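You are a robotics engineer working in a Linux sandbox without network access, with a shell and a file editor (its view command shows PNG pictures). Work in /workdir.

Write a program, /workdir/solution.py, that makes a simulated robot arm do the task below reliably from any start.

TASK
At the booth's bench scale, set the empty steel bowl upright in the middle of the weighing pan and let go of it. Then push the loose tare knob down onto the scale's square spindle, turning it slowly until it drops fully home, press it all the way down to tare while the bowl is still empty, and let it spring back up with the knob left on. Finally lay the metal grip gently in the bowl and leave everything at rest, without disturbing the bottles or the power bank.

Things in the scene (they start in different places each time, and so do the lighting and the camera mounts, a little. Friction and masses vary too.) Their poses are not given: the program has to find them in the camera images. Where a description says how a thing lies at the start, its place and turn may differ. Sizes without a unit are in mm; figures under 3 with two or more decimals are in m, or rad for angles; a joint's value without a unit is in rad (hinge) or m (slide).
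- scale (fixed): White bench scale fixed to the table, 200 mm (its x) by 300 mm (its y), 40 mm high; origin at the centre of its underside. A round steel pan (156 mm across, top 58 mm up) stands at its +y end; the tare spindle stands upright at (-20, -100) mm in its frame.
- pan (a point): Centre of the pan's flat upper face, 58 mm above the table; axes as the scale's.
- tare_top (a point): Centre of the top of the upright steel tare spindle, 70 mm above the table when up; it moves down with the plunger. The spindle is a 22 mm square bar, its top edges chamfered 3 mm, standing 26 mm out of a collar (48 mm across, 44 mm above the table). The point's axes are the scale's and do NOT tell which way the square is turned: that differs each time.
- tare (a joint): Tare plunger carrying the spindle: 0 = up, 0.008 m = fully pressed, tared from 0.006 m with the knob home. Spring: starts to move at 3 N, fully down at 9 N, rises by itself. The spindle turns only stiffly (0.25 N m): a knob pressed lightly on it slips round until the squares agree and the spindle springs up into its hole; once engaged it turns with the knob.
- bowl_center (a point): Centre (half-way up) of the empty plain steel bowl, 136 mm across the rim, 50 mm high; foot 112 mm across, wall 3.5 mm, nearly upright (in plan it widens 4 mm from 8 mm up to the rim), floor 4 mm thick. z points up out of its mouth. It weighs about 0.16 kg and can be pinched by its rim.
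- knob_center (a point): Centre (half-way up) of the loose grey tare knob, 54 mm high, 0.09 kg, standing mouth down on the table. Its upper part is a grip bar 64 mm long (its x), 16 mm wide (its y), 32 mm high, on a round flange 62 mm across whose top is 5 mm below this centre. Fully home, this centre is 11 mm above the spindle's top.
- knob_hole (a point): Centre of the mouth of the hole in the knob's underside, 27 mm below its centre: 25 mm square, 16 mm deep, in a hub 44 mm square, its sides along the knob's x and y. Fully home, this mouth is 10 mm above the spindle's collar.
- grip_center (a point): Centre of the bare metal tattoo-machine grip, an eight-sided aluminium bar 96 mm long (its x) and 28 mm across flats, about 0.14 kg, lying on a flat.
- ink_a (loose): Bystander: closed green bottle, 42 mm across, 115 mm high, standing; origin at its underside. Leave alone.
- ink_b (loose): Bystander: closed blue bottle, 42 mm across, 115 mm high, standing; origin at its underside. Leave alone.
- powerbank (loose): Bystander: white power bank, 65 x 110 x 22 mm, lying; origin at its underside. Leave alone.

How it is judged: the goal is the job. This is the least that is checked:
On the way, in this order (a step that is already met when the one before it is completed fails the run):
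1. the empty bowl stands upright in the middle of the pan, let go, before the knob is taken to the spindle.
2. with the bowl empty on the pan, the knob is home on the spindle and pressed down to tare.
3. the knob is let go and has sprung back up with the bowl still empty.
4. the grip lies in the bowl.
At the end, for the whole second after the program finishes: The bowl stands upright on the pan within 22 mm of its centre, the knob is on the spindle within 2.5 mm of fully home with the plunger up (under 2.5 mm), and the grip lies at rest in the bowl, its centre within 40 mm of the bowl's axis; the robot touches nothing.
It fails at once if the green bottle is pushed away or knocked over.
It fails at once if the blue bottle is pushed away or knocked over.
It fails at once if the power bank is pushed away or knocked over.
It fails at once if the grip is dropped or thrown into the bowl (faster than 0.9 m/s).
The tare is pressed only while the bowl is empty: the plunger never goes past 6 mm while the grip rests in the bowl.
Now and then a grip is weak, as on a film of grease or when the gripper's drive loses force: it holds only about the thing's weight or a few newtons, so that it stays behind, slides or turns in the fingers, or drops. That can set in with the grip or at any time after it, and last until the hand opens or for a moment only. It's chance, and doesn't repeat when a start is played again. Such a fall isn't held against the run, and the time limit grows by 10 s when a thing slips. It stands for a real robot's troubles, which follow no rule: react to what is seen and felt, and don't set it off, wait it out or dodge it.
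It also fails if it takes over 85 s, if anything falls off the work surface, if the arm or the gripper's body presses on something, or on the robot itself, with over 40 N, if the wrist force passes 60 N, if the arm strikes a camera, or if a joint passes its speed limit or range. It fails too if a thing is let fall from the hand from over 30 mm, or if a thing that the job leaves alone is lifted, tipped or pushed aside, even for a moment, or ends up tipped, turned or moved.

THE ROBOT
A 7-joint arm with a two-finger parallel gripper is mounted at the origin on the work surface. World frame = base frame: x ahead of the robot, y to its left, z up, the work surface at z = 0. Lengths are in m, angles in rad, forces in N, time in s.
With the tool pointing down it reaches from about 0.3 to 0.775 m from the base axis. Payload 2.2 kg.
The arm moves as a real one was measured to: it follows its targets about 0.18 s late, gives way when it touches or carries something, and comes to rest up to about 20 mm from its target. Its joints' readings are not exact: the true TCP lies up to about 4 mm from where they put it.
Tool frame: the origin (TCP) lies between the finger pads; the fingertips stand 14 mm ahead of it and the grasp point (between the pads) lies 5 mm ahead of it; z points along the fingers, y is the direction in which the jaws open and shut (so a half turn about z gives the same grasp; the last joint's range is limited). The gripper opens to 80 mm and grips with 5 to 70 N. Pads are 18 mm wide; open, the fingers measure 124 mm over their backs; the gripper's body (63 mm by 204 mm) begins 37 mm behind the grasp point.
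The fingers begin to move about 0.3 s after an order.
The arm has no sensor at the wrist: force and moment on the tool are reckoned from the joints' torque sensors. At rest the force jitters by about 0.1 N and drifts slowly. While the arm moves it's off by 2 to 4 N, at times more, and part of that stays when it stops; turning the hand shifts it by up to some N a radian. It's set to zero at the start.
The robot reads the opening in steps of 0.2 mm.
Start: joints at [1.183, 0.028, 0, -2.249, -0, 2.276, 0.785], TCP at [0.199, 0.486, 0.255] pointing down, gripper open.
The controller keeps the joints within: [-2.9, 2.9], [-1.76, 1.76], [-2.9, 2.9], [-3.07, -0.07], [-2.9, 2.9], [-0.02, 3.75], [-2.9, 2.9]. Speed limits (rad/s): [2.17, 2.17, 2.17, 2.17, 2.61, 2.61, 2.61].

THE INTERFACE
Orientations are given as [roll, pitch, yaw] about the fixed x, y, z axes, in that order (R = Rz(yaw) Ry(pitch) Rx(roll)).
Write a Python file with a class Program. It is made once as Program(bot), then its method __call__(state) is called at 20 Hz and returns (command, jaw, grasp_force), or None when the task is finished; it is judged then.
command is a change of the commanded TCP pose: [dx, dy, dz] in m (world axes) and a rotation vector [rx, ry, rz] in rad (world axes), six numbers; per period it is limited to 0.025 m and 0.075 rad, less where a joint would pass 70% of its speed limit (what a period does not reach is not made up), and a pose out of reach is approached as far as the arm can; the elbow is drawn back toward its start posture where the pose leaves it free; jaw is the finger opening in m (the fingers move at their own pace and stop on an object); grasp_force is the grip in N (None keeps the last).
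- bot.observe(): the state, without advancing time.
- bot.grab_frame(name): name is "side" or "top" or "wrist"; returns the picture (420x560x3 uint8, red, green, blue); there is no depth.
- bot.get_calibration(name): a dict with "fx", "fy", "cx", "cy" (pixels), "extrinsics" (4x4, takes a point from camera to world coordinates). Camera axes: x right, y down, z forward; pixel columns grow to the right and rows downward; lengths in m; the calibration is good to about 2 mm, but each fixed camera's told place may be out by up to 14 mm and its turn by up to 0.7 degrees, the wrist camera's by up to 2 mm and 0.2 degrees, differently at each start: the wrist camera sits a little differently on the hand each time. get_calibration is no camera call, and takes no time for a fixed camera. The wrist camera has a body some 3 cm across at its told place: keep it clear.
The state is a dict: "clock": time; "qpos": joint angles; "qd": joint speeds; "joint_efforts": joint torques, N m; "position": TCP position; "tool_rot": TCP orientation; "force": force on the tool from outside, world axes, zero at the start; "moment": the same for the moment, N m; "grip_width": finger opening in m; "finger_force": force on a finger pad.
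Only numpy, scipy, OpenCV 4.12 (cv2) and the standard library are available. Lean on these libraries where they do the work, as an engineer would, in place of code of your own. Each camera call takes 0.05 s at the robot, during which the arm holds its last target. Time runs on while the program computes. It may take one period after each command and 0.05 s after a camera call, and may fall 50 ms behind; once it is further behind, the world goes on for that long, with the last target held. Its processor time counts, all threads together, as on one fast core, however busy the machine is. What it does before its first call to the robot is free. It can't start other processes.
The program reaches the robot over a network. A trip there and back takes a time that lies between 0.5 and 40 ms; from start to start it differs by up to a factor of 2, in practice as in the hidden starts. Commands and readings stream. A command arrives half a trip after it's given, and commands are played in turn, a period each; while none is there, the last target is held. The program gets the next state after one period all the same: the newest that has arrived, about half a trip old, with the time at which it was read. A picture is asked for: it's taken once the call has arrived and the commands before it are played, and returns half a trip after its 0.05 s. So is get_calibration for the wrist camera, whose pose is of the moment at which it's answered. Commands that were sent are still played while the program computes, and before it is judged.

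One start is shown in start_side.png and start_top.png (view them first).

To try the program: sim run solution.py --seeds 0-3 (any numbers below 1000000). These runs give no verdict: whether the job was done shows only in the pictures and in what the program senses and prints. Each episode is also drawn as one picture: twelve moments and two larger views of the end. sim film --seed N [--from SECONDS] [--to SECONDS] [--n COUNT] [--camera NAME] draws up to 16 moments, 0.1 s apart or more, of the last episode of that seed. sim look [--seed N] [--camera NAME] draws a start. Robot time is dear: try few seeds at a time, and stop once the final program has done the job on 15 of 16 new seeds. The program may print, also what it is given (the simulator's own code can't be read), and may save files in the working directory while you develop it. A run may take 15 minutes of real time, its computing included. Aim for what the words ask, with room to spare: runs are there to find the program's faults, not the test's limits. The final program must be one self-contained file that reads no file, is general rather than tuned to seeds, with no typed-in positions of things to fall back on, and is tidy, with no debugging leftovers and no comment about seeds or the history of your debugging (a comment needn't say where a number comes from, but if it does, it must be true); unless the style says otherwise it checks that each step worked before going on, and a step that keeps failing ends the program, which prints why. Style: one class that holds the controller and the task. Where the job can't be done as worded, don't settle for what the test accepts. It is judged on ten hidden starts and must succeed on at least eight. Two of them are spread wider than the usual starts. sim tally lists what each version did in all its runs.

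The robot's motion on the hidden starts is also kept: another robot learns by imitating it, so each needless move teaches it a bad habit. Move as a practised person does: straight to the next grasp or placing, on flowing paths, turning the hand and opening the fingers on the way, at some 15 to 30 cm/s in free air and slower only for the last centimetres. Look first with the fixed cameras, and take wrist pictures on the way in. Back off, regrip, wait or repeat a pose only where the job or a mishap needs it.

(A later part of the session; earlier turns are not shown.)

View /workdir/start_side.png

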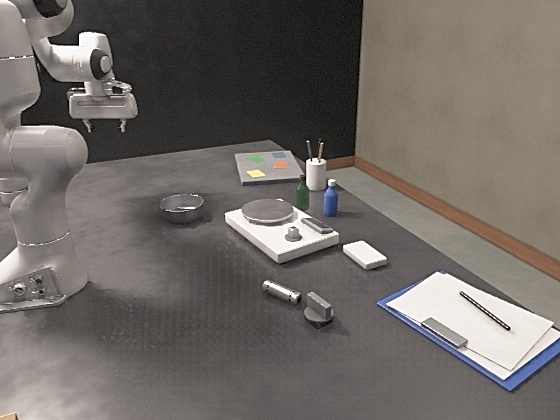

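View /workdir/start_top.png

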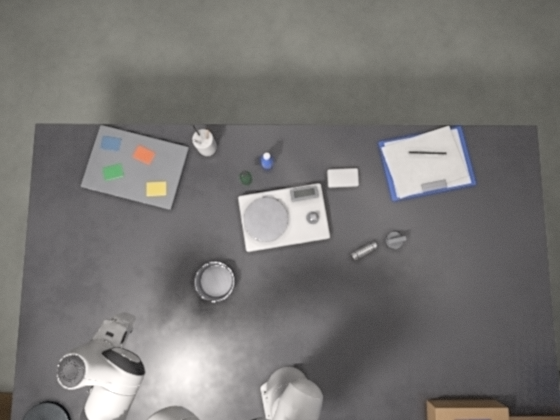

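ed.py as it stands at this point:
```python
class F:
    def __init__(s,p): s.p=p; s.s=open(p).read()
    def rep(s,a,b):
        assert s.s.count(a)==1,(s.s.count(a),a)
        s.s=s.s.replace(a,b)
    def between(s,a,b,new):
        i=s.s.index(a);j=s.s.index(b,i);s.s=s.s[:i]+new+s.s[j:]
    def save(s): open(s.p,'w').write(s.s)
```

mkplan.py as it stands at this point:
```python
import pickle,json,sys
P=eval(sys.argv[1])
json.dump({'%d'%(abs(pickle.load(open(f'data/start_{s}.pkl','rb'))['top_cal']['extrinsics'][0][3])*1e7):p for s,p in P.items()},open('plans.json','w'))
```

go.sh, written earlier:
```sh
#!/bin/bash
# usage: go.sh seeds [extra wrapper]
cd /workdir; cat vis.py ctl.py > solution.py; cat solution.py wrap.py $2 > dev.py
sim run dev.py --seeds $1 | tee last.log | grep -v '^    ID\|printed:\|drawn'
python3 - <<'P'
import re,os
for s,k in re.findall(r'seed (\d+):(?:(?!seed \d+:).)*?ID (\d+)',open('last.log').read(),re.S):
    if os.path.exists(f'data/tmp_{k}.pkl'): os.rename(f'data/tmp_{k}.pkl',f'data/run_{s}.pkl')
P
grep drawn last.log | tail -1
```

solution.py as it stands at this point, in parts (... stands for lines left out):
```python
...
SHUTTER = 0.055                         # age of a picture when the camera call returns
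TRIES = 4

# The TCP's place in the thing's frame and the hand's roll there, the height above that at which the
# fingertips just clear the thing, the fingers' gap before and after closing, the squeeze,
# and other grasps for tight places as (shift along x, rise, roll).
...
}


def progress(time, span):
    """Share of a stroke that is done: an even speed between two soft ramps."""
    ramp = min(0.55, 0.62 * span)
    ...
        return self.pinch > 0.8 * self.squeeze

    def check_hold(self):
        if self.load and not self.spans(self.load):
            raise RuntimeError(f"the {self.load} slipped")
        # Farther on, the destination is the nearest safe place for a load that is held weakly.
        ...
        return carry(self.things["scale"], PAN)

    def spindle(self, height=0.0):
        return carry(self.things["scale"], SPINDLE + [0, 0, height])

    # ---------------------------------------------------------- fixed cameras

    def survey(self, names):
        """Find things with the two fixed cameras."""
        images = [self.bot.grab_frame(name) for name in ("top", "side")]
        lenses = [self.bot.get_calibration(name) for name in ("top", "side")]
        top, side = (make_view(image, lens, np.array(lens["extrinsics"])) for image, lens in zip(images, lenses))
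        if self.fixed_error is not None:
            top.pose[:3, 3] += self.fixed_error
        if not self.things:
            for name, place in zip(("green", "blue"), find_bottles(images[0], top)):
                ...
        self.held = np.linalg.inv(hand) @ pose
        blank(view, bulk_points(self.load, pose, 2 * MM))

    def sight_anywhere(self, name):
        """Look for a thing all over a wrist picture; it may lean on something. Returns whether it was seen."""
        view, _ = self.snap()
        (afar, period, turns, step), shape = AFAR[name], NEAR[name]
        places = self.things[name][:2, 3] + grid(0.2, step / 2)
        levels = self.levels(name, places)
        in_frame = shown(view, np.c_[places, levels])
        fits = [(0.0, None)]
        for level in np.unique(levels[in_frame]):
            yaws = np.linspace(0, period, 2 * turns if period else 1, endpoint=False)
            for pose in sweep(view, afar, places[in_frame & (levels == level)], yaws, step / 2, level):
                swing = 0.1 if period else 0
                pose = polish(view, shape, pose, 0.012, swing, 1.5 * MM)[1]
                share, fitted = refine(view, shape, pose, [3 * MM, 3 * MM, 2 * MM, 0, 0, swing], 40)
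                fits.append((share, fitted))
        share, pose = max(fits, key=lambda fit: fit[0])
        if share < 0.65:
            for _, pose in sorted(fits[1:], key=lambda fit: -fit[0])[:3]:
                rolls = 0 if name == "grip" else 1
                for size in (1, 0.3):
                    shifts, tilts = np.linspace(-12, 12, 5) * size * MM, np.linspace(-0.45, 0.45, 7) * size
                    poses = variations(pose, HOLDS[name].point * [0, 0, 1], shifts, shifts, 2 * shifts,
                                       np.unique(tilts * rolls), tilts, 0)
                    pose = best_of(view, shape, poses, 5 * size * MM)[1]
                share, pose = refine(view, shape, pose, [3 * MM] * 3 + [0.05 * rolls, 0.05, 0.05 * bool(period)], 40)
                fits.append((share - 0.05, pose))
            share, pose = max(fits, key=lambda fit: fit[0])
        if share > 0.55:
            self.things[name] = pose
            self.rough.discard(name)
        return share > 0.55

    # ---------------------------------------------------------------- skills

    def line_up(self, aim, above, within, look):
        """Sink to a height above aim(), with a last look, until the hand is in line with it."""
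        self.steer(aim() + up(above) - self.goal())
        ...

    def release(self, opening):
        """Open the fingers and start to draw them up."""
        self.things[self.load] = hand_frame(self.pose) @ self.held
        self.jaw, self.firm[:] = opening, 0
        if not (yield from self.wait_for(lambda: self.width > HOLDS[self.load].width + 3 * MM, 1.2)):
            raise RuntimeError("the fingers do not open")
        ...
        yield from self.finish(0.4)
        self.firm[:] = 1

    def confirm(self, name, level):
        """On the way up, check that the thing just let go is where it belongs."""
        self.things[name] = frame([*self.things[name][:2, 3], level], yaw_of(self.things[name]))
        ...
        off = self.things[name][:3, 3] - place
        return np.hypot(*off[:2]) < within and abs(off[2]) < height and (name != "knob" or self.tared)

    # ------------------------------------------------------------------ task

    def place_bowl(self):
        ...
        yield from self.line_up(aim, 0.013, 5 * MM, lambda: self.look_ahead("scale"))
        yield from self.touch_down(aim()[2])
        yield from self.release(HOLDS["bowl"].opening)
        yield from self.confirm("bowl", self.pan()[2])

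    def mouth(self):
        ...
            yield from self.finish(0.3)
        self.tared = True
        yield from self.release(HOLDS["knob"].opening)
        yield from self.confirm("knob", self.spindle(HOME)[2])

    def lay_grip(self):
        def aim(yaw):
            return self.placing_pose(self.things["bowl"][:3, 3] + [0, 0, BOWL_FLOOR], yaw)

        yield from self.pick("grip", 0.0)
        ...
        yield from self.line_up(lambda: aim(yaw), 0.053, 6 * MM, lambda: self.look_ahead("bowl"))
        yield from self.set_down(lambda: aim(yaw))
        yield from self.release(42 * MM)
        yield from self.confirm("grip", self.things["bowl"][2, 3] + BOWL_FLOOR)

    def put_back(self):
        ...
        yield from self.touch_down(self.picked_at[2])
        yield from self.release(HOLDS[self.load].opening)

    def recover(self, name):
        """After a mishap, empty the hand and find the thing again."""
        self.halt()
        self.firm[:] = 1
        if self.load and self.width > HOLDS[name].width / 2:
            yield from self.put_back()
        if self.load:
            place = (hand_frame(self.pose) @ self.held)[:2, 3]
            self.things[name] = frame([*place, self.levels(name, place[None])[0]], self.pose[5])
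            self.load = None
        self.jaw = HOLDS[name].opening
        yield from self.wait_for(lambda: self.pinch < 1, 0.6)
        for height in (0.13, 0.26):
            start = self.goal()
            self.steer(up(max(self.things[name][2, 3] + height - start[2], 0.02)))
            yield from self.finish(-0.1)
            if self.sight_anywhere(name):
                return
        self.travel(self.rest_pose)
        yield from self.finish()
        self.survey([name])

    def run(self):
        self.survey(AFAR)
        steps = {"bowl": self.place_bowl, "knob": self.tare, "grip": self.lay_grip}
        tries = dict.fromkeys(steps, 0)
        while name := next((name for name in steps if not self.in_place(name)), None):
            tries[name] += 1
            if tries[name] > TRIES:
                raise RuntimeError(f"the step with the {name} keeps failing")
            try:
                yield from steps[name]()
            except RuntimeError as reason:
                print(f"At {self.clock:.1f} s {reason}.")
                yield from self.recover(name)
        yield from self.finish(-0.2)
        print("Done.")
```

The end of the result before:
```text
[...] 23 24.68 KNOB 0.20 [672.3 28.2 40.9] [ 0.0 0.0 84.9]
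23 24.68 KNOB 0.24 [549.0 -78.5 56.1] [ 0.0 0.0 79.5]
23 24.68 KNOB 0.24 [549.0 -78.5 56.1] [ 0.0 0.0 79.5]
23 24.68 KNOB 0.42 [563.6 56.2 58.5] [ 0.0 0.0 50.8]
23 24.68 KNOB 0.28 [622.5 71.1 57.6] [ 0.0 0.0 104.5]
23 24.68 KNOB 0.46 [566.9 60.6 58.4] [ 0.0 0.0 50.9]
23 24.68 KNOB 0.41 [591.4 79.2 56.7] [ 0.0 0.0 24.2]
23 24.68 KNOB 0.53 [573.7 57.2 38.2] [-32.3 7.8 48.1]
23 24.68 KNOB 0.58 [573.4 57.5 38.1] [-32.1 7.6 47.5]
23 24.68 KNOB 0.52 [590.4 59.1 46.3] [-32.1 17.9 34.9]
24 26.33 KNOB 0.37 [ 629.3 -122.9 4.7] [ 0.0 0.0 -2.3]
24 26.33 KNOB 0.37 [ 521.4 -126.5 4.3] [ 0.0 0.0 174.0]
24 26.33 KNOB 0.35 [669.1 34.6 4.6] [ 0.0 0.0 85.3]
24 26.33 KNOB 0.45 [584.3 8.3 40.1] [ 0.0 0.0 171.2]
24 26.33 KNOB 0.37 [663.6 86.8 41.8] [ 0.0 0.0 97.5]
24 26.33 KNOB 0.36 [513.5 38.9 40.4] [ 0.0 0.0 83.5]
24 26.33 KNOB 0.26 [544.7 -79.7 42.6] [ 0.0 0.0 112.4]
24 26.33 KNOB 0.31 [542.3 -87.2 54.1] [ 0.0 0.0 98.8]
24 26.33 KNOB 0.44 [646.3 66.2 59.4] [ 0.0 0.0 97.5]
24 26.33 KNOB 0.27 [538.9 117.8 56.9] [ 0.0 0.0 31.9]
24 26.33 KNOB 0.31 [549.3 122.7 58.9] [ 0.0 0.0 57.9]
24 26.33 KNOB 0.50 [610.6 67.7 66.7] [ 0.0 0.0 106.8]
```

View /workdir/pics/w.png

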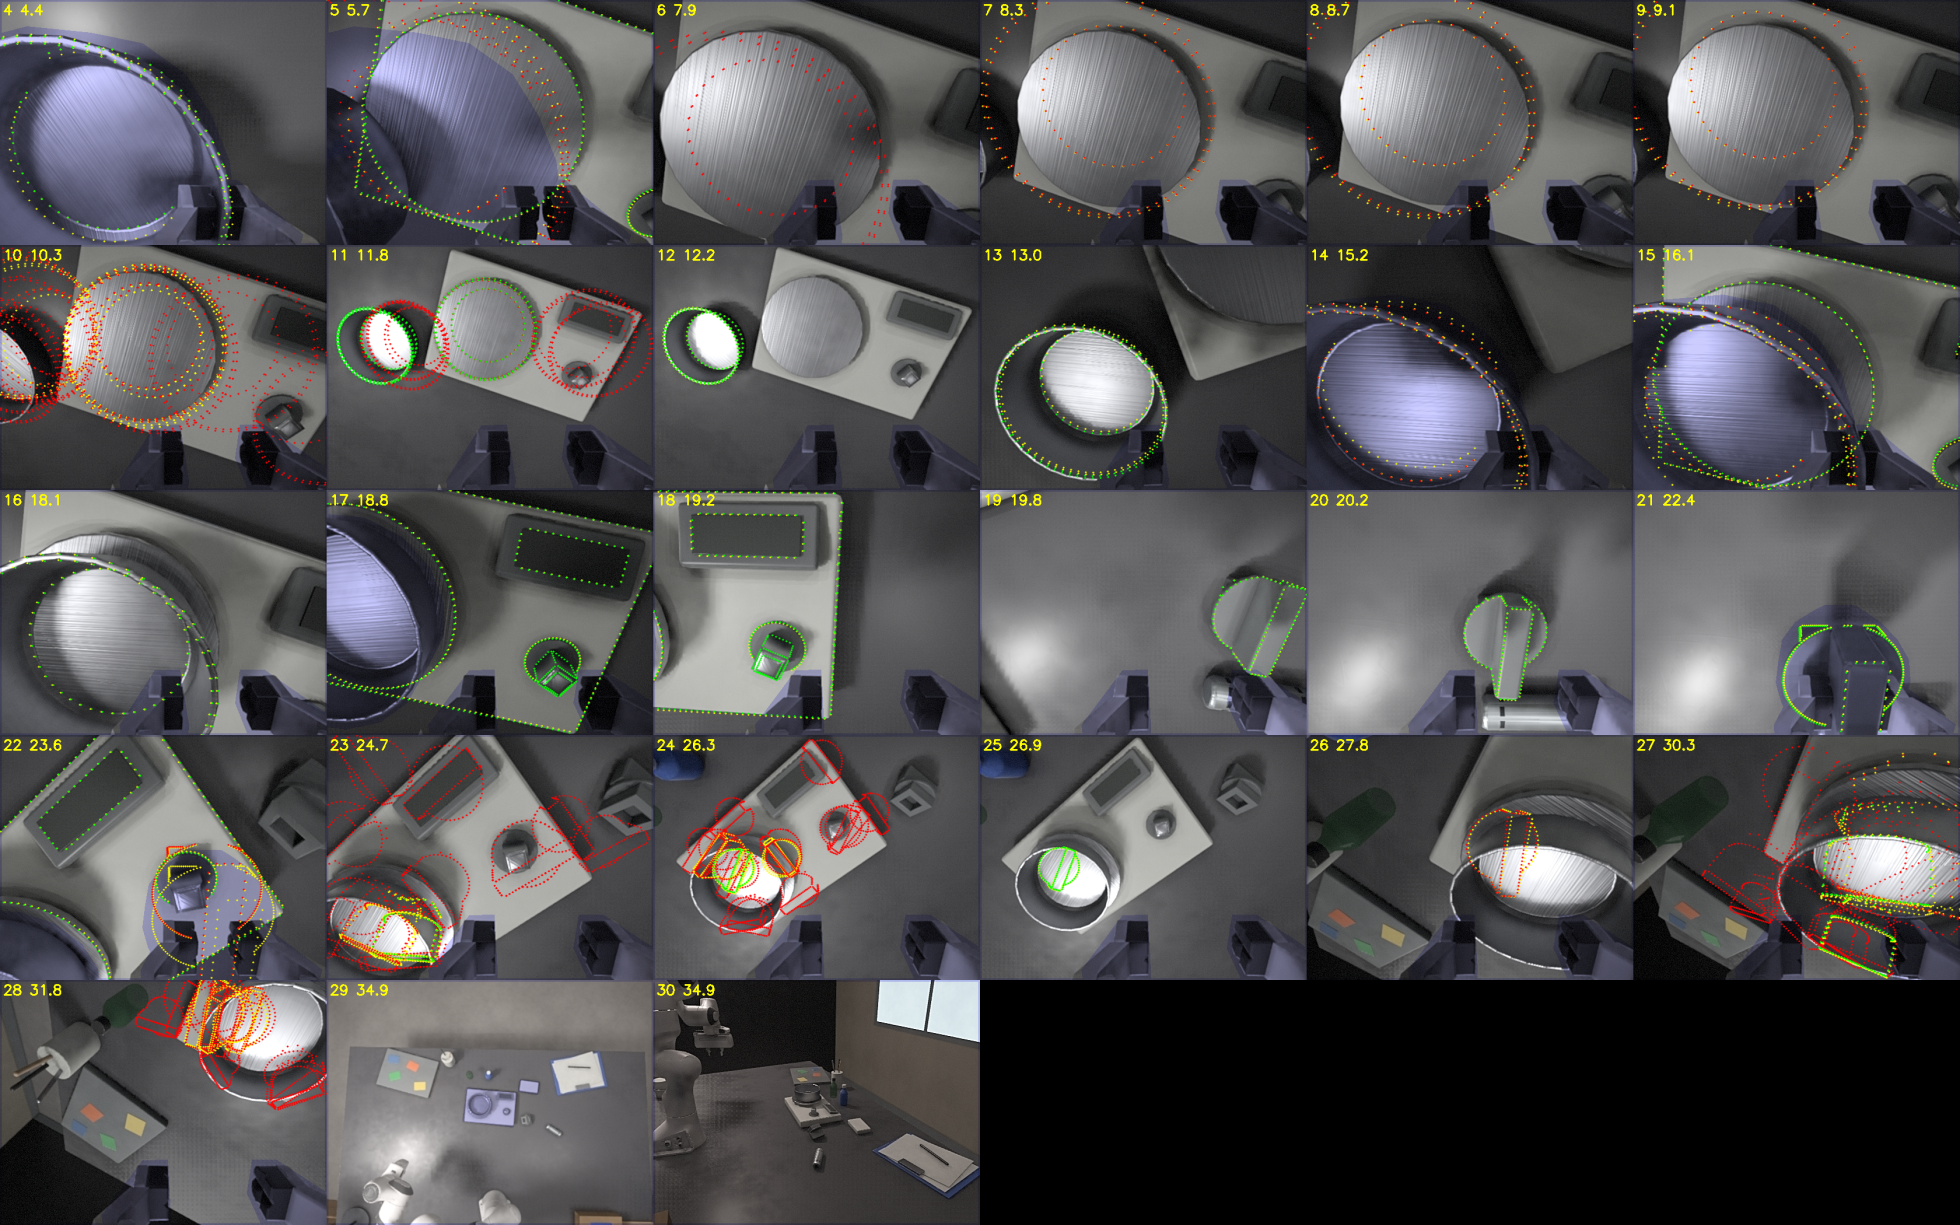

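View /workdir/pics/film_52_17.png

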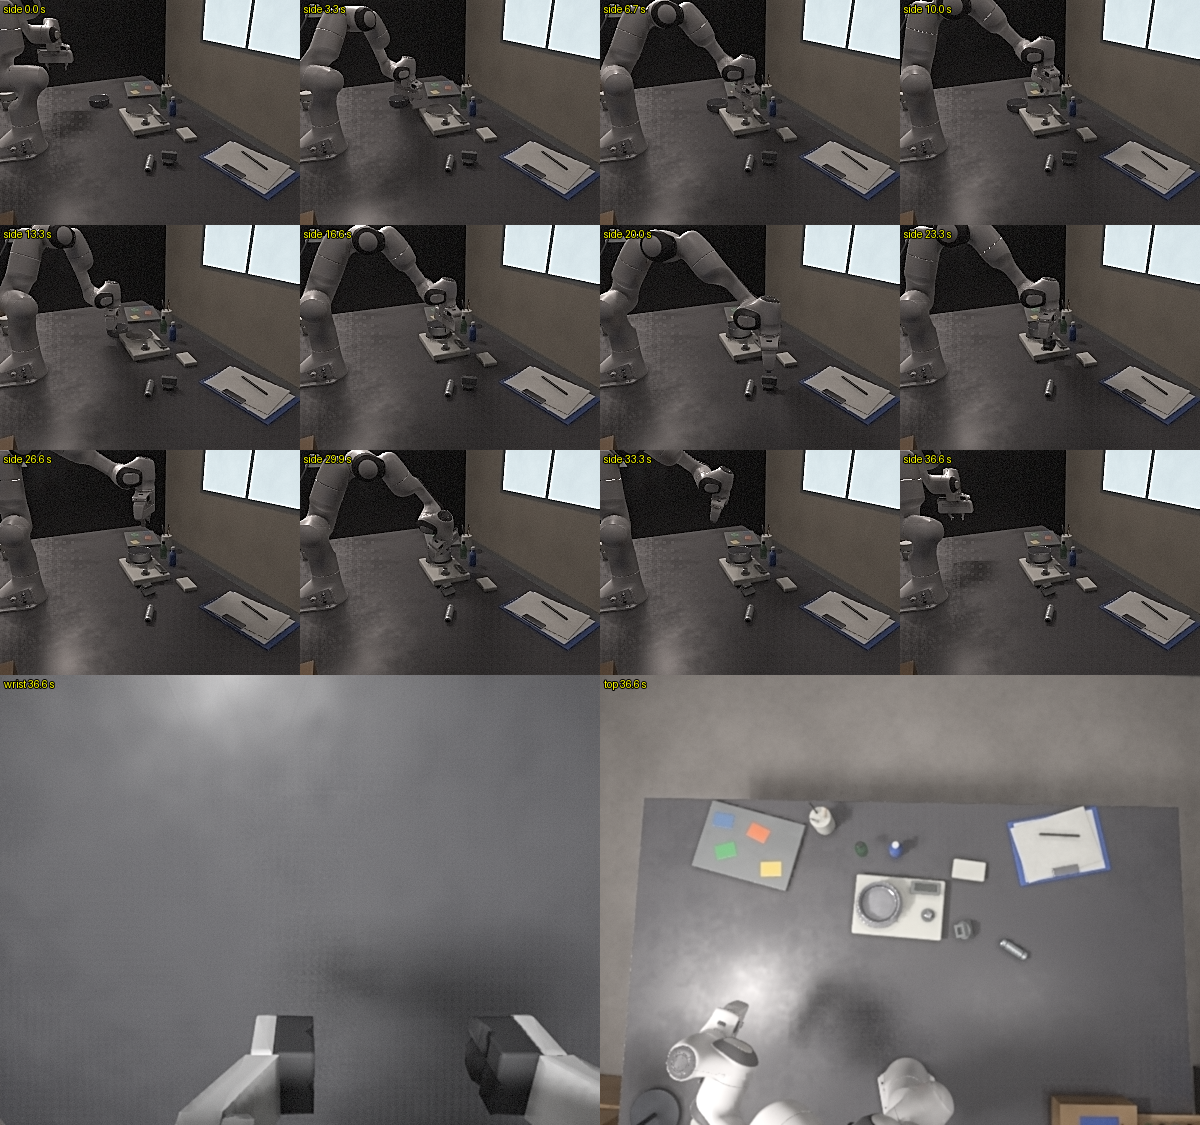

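```bash
cd /workdir && python3 show.py 17 t 5.0 6.2 2 | sed 's/  */ /g' | cut -d' ' -f1,24- ; python3 show.py 16 t 8.9 10.2 2 | sed 's/  */ /g' | cut -d' ' -f1-5,24-;  python3 show.py 16 p 35 50 >/dev/null; cp pics/w.png pics/w16.png; python3 show.py 18 p 4 40 > /dev/null
```

View /workdir/pics/w16.png

View /workdir/pics/w.png

```text
 -0.9] Mz0.40 w3.2 ff50 ['bring:942'] 1
 -1.0] Mz0.30 w3.2 ff50 ['bring:942'] 1
 -1.3] Mz0.17 w3.2 ff50 ['line_up:870'] 0
 Mz0.24 w4.5 ff0 ['line_up:870'] 0
 Mz0.31 w5.9 ff0 ['line_up:870'] 0
 1.3] Mz0.05 w5.9 ff0 ['line_up:870'] 2
 2.2] Mz0.51 w5.9 ff0 ['line_up:870'] 65
 w0.5 ff0 ['touch_down:952'] 0
 Mz0.44 w0.5 ff0 ['touch_down:952'] 0
 Mz0.50 w0.5 ff0 ['touch_down:952'] 2
 Mz0.34 w0.5 ff0 ['touch_down:952'] 0
 8.95 [520.3 325.3 37.3] Mz-0.25 w30.0 ff0 ['wait_for:561'] 0
 9.05 [520.5 325.6 37.4] Mz-0.26 w30.0 ff0 ['wait_for:561'] 0
 9.15 [520.6 325.8 37.5] 0.9] Mz-0.27 w24.5 ff0 ['wait_for:561'] 0
 9.25 [520.5 325.9 37.5] 1.0] Mz-0.25 w15.2 ff0 ['wait_for:561'] 2
 9.35 [520.4 326.1 37.5] 1.5] Mz-0.23 w5.2 ff0 ['wait_for:561'] 0
 9.45 [520.7 326.3 37.6] 1.6] Mz-0.28 w3.2 ff50 ['bring:942'] 1
 9.55 [520.7 326.2 37.6] Mz-0.31 w3.2 ff50 ['bring:942'] 2
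 9.65 [520.9 326.2 37.9] -1.3] Mz-0.33 w3.2 ff50 ['bring:942'] 1
 9.75 [520.9 325.5 40.5] Mz-0.26 w3.2 ff50 ['bring:942'] 1
 9.85 [520.3 323.3 49.2] Mz-0.26 w3.2 ff50 ['bring:942'] 0
 9.95 [519.4 318.6 65.7] -2.7] Mz-0.19 w3.4 ff32 ['put_back:1106'] 3
10.05 [519.7 310.1 87.4] e Mz-0.23 w3.4 ff29 ['put_back:1106'] 0
10.15 [522.6 302.2 104.5] e w3.4 ff29 ['put_back:1106'] 0
```

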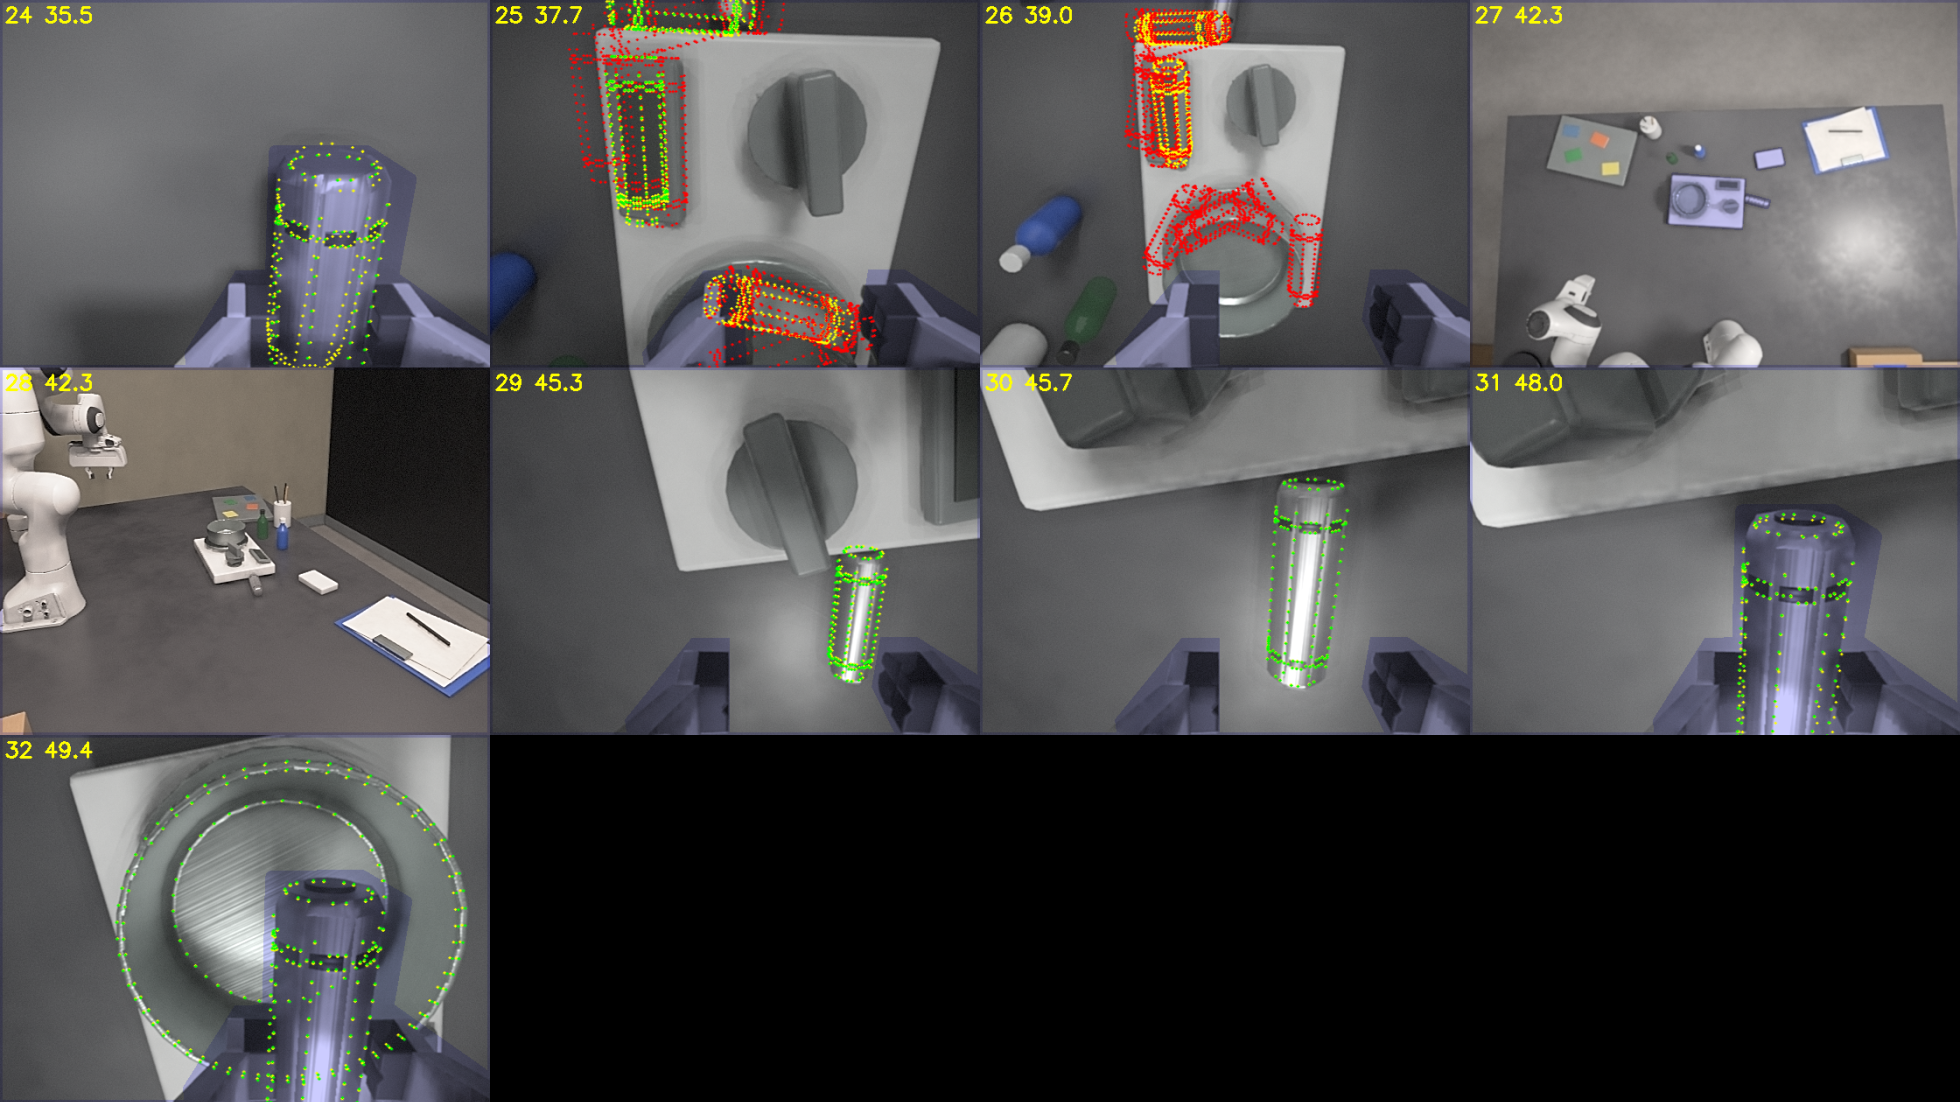

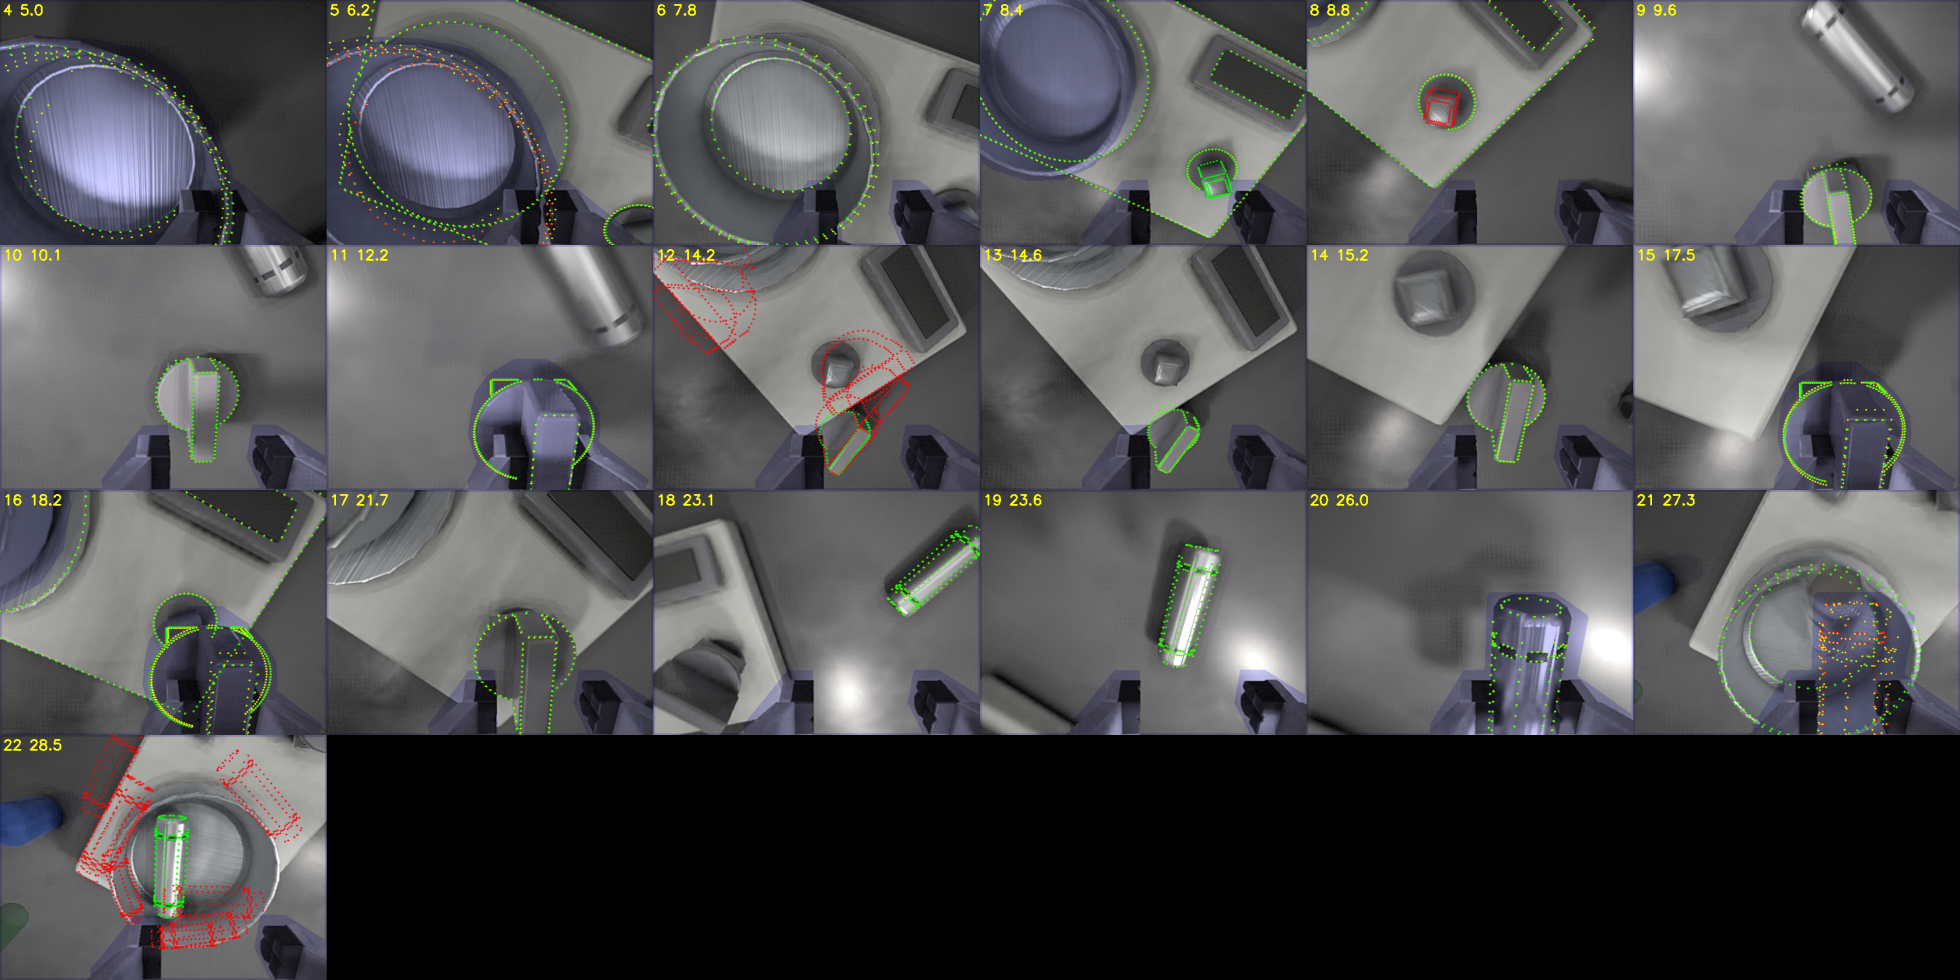

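```bash
cd /workdir && python3 - <<'E'
from ed import F
f=F('ctl.py')
f.rep("TRIES = 4","TRIES = 5")
f.rep('''        if self.load and not self.spans(self.load):''','''        if self.load and (self.pinch < 1 or not self.spans(self.load)):''')
f.between("    def sight_anywhere","    # ---------------------------------------------------------------- skills",'''    def sight_anywhere(self, name):
        """Look for a thing all over a wrist picture; it may lean on something. Returns whether it was seen."""
        view, _ = self.snap()
        for other in self.things.keys() - {name, "scale", "bowl" if name == "grip" else None}:
            blank(view, bulk_points(other, self.things[other]))
        (afar, period, turns, step), shape = AFAR[name], NEAR[name]
        yaws, swing = np.arange(0, period or 1, period / turns / 2 or 1), 0.1 * bool(period)
        places = self.things[name][:2, 3] + grid(0.2, step / 2)
        levels = self.levels(name, places)
        in_frame = shown(view, np.c_[places, levels])

        def fit(pose, tilts):
            return refine(view, shape, pose, [3 * MM, 3 * MM, 3 * MM, *tilts, swing], len(shape.points) // 3)

        fits = [fit(polish(view, shape, pose, 0.012, swing, 1.5 * MM)[1], (0, 0))
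                for level in np.unique(levels[in_frame])
                for pose in sweep(view, afar, places[in_frame & (levels == level)], yaws, step / 2, level)]
        fits.sort(key=lambda match: -match[0])
        if fits and fits[0][0] < 0.7:
            rolls = name != "grip"
            for _, pose in fits[:4]:
                for size in (1, 0.3):
                    shifts, tilts = np.linspace(-12, 12, 5) * size * MM, np.linspace(-0.45, 0.45, 7) * size
                    poses = variations(pose, HOLDS[name].point * [0, 0, 1], shifts, shifts, 2 * shifts,
                                       np.unique(tilts * rolls), tilts, 0)
                    pose = best_of(view, shape, poses, 5 * size * MM)[1]
                share, pose = fit(pose, (0.05 * rolls, 0.05))
                fits.append((share - 0.05, pose))
        share, pose = max(fits, key=lambda match: match[0], default=(0, None))
        if share > 0.63:
            self.things[name] = pose
            self.rough.discard(name)
        return share > 0.63

''')
f.rep('''        self.things[self.load] = hand_frame(self.pose) @ self.held
        self.jaw, self.firm[:] = opening, 0''','''        self.jaw, self.firm[:] = opening, 0''')
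f.between("    def confirm(","    # ------------------------------------------------------------------ task",'''    def confirm(self, name):
        """On the way up, check that the thing just let go is where it belongs."""
        self.things[name] = frame(self.place_of(name), self.pose[5])
        yield from self.finish(0.25)
        for _ in range(3):
            if self.sight(self.snap()[0], name):
                if self.in_place(name):
                    return
                break
            self.rough.add(name)
            yield from self.wait_for(self.picture_due, 1)
        raise RuntimeError(f"the {name} is not in its place")

''')
f.rep('''        return carry(self.things["scale"], SPINDLE + [0, 0, height])
''','''        return carry(self.things["scale"], SPINDLE + [0, 0, height])

    def place_of(self, name):
        """Where a thing belongs."""
        return {"bowl": self.pan(), "knob": self.spindle(HOME),
                "grip": self.things["bowl"][:3, 3] + [0, 0, BOWL_FLOOR]}[name]

    def in_place(self, name):
        off, (beside, above) = self.things[name][:3, 3] - self.place_of(name), HOLDS[name].leeway
        return np.hypot(*off[:2]) < beside and abs(off[2]) < above and (name != "knob" or self.tared)
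''')
f.between("# The TCP's place in the thing's frame","def progress",'''Hold = namedtuple("Hold", [
    "point", "roll",        # the TCP's place in the thing's frame, and the hand's roll there
    "entry",                # height above that place at which the fingertips just clear the thing
    "opening", "width",     # the fingers' gap before and after closing
    "squeeze",
    "others",               # other grasps for tight places, as (shift along x, rise, roll)
    "leeway",               # how far beside and above its place the thing may be left
])
HOLDS = {
    "bowl": Hold(np.array([0, -65.2, 39]) * MM, 0.095, 32 * MM, 30 * MM, 4 * MM, 50, [], (14 * MM, 6 * MM)),
    "knob": Hold(np.array([0, 0, 38.5]) * MM, 0.0, 35 * MM, 42 * MM, 16 * MM, 40,
                 [(0, 7 * MM, 0), (0, 13 * MM, 0)], (6 * MM, 6 * MM)),
    "grip": Hold(np.array([0, 0, 22.5]) * MM, 0.0, 27 * MM, 50 * MM, 28 * MM, 40,
                 list(product(np.arange(-2, 3) * 12 * MM, [1.5 * MM], [-0.2, 0, 0.2])), (30 * MM, 15 * MM)),
}


''')
f.rep('self.confirm("bowl", self.pan()[2])','self.confirm("bowl")')
f.rep('self.confirm("knob", self.spindle(HOME)[2])','self.confirm("knob")')
f.rep('self.confirm("grip", self.things["bowl"][2, 3] + BOWL_FLOOR)','self.confirm("grip")')
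f.rep('self.placing_pose(self.things["bowl"][:3, 3] + [0, 0, BOWL_FLOOR], yaw)','self.placing_pose(self.place_of("grip"), yaw)')
i=f.s.index("    def recover(")
f.s=f.s[:i]+'''    def recover(self, name):
        """After a mishap, empty the hand and find the thing again, looking ever wider."""
        self.halt()
        self.firm[:] = 1
        if self.load and self.width > HOLDS[name].width / 2:
            yield from self.put_back()
        self.jaw = HOLDS[name].opening
        self.rough.add(name)
        if self.load:
            place = (hand_frame(self.recall(self.poses, 0.3)) @ self.held)[:2, 3]
            self.things[name] = frame([*place, self.levels(name, place[None])[0]], self.pose[5])
            self.load = None
        else:
            yield from self.wait_for(lambda: self.pinch < 1, 0.6)
            self.steer(up(max(self.things[name][2, 3] + 0.1 - self.goal()[2], 0)))
            yield from self.finish()
            if self.sight(self.snap()[0], name):
                return
        lookout = np.array([0, 0, 0.27, 0, 0, self.pose[5]])
        eye = hand_frame(lookout) @ self.mount
        lookout[:2] = self.things[name][:2, 3] - carry(eye, [0, -0.03, 0.32])[:2]
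        lookout[:2] *= min(1, 0.7 / np.hypot(*lookout[:2]))
        self.travel(lookout)
        yield from self.finish(-0.3)
        if not self.sight_anywhere(name):
            self.travel(self.rest_pose)
            yield from self.finish()
            self.survey([name])

    def run(self):
        self.survey(AFAR)
        steps = {"bowl": self.place_bowl, "knob": self.tare, "grip": self.lay_grip}
        tries, mishap = dict.fromkeys(steps, 0), None
        while name := mishap or next((name for name in steps if not self.in_place(name)), None):
            tries[name] += 1
            if tries[name] > TRIES:
                raise RuntimeError(f"the step with the {name} keeps failing")
            try:
                if mishap:
                    yield from self.recover(name)
                mishap = None
                if not self.in_place(name):
                    yield from steps[name]()
            except RuntimeError as reason:
                print(f"At {self.clock:.1f} s {reason}.")
                mishap = name
        yield from self.finish(-0.2)
        print("Done.")
'''
f.save()
E
python3 mkplan.py "{12:dict(bowl=.13,knob=.22,grip=.2),19:dict(bowl=.07,knob=.1,grip=.13),22:dict(bowl=.10,knob=.02,grip=.26),11:dict(bowl=.055,knob=.14,grip=.4)}"; ./go.sh 11,12,19,22 drop.py; grep drawn last.log; python3 summ.py 11 12 19 22
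```

```text
seed 11: ran (40.92 s, 2.9 s of it while the program computed)
  peaks (forces smoothed over 0.04 s; joint_speed as a share of its limit): {'wrist_N': 12.28, 'joint_speed': 0.59}
       inject bowl 5.1
       inject knob 13.4
    At 13.7 s the knob slipped.
    At 19.1 s the fixed cameras do not show the knob.
    At 26.0 s the fingers have no firm hold on the knob.
    At 32.2 s the fixed cameras do not show the knob.
    At 39.3 s the fixed cameras do not show the knob.
    Giving up: the step with the knob keeps failing
seed 12: ran (41.46 s, 1.03 s of it while the program computed)
  peaks (forces smoothed over 0.04 s; joint_speed as a share of its limit): {'wrist_N': 14.41, 'joint_speed': 0.44}
       inject bowl 4.9
       inject knob 11.7
    At 12.1 s the knob slipped.
       inject grip 26.8
    At 27.2 s the grip slipped.
    Done.
seed 19: ran (42.87 s, 2.93 s of it while the program computed)
  peaks (forces smoothed over 0.04 s; joint_speed as a share of its limit): {'wrist_N': 32.43, 'joint_speed': 0.71}
    At 4.2 s the hold on the bowl is weak.
       inject bowl 9.6
       inject knob 16.8
    At 17.1 s the knob slipped.
    At 21.2 s the hand bumped into something.
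    At 26.5 s the hand bumped into something.
    At 37.7 s the knob is not where it was expected.
    At 41.6 s the hand bumped into something.
    Giving up: the step with the knob keeps failing
seed 22: ran (14.71 s, 0.4 s of it while the program computed)
  peaks (forces smoothed over 0.04 s; joint_speed as a share of its limit): {'wrist_N': 18.41, 'joint_speed': 0.49}
       inject bowl 4.9
       inject knob 11.8
    At 12.2 s the knob slipped.
    At 13.4 s the hand bumped into something.
    At 13.4 s the hand bumped into something.
    At 13.4 s the hand bumped into something.
    At 13.4 s the hand bumped into something.
    Giving up: the step with the knob keeps failing
4 run
seed 22 drawn, picture: /workdir/pics/film_56_22.png
seed 11 drawn, picture: /workdir/pics/film_56_11.png
seed 12 drawn, picture: /workdir/pics/film_56_12.png
seed 19 drawn, picture: /workdir/pics/film_56_19.png
seed 22 drawn, picture: /workdir/pics/film_56_22.png
== seed 11 pick 1.8 line_ 0.6 pick 1.5 bring 1.3 line_ 0.6 touch 0.7 relea 0.8 confi 0.1 pick 2.4 line_ 0.5 pick 1.4 bring 1.9 put_b 0.5 recov 8.7 pick 1.1 line_ 0.4 pick 1.6 recov 13.3
  fits bo63 bo52 bo*53 bo*44 sc60 bo67 sc72 sq66 sc88 sq53 kn60 kn76 kn*78 kn44 kn33 kn27 kn46 kn34 kn40 kn19 kn0 kn0 kn65 kn63 kn34 kn34 kn0 kn48 kn41 kn43 kn50 kn27 kn34 kn69 kn73 kn56 kn59 kn64 kn51 kn40 kn40 kn42 kn48 kn41 kn40 kn27 kn34 kn34 kn33 kn54 kn41 kn66 kn56 kn0 kn41 kn43 kn34 kn39 kn41 kn29 kn34 kn24 kn53 kn55 kn49 kn50
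  bowl [-5.1  4.1  2.6] knob [ 84.9 -22.8 -49.7] grip [  14.6 -546.1  -60.6] entry [3.7 3.5] sq [34.6 44.4] knobyaw 74.8
== seed 12 pick 2.1 line_ 0.6 pick 1.5 bring 1.2 line_ 0.6 touch 0.7 relea 0.8 confi 0.2 pick 1.8 line_ 0.4 pick 1.5 bring 0.9 put_b 0.5 recov 1.4 pick 0.7 line_ 0.2 pick 1.5 bring 1.1 line_ 0.7 seat_ 1.6 press 1.0 relea 0.8 confi 0.2 pick 1.7 line_ 0.7 pick 1.4 bring 1.8 put_b 0.6 recov 4.3 pick 1.9 line_ 0.4 pick 1.4 bring 1.1 line_ 0.5 set_d 0.8 touch 0.8 relea 0.9 confi 0.1
  fits bo94 bo82 bo*72 bo*69 sc73 bo67 kn85 kn85 kn*72 kn92 kn48 kn48 kn43 kn26 kn32 kn24 sc97 sq65 kn93 kn92 kn*80 kn*84 sc89 kn71 gr78 gr67 gr*71 gr30 gr14 gr20 gr40 gr31 gr24 gr28 gr29 gr34 gr29 gr15 gr42 gr38 gr42 gr41 gr69 gr64 gr*67 gr*66 bo80 gr71
  bowl [-4.8 -1.3  0.4] knob [-3.0  1.8  0.6] grip [ 1.5 -0.0  4.0] entry [3.2 2.5 1.6 6.8 1.8] sq [64.4] knobyaw 65.2
== seed 19 pick 2.1 line_ 0.4 pick 1.5 bring 0.1 put_b 0.3 relea 0.8 recov 0.4 pick 0.5 line_ 0.4 pick 1.5 bring 1.7 line_ 0.7 touch 0.6 relea 0.8 confi 0.2 pick 1.8 line_ 0.5 pick 1.4 bring 1.3 line_ 0.1 put_b 0.5 recov 1.4 pick 1.4 line_ 0.4 pick 0.4 recov 3.0 pick 1.2 line_ 0.4 pick 0.6 recov 6.8 pick 4.4 recov 1.9 pick 1.4 line_ 0.4 pick 0.3
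  fits bo68 bo80 bo77 bo83 bo73 bo*66 bo*47 sc77 bo61 sc80 sq50 sc95 sq35 kn82 kn80 kn*85 kn45 kn24 kn46 kn40 kn37 kn50 kn24 kn0 kn65 kn55 kn71 kn64 kn71 kn32 kn34 kn49 kn50 kn40 kn43 kn39 kn21 kn22 kn73 kn58 kn40 kn60 kn76 kn68 kn23 kn39 kn37 kn45 kn48 kn37 kn25 kn19 kn40 kn61 kn53 kn61 kn35 kn33 kn37 kn37 kn35 kn50 kn34 kn28 kn24 kn40 kn26 kn20 kn72 kn44 kn42 kn48 kn72 kn59
  bowl [-9.1  4.8  2.0] knob [ -44.4 -100.1  -74.6] grip [ -26.9 -526.5  -60.0] entry [4.0 3.6 2.4] sq [53.1 54.6] knobyaw 42.6
== seed 22 pick 2.3 line_ 0.4 pick 1.5 bring 1.1 line_ 0.6 touch 0.7 relea 0.8 confi 0.1 pick 1.5 line_ 0.4 pick 1.5 bring 1.1 line_ 0.4 put_b 1.2
  fits bo83 bo71 bo*61 bo*51 sc84 bo81 sc82 sq64 kn89 kn64 kn*69
  bowl [-2.9 -0.8 -0.1] knob [ 124.3 -183.1  -54.3] grip [ -20.3 -383.1  -57.9] entry [3.8 2.6] sq [88.9] knobyaw 65.1
```

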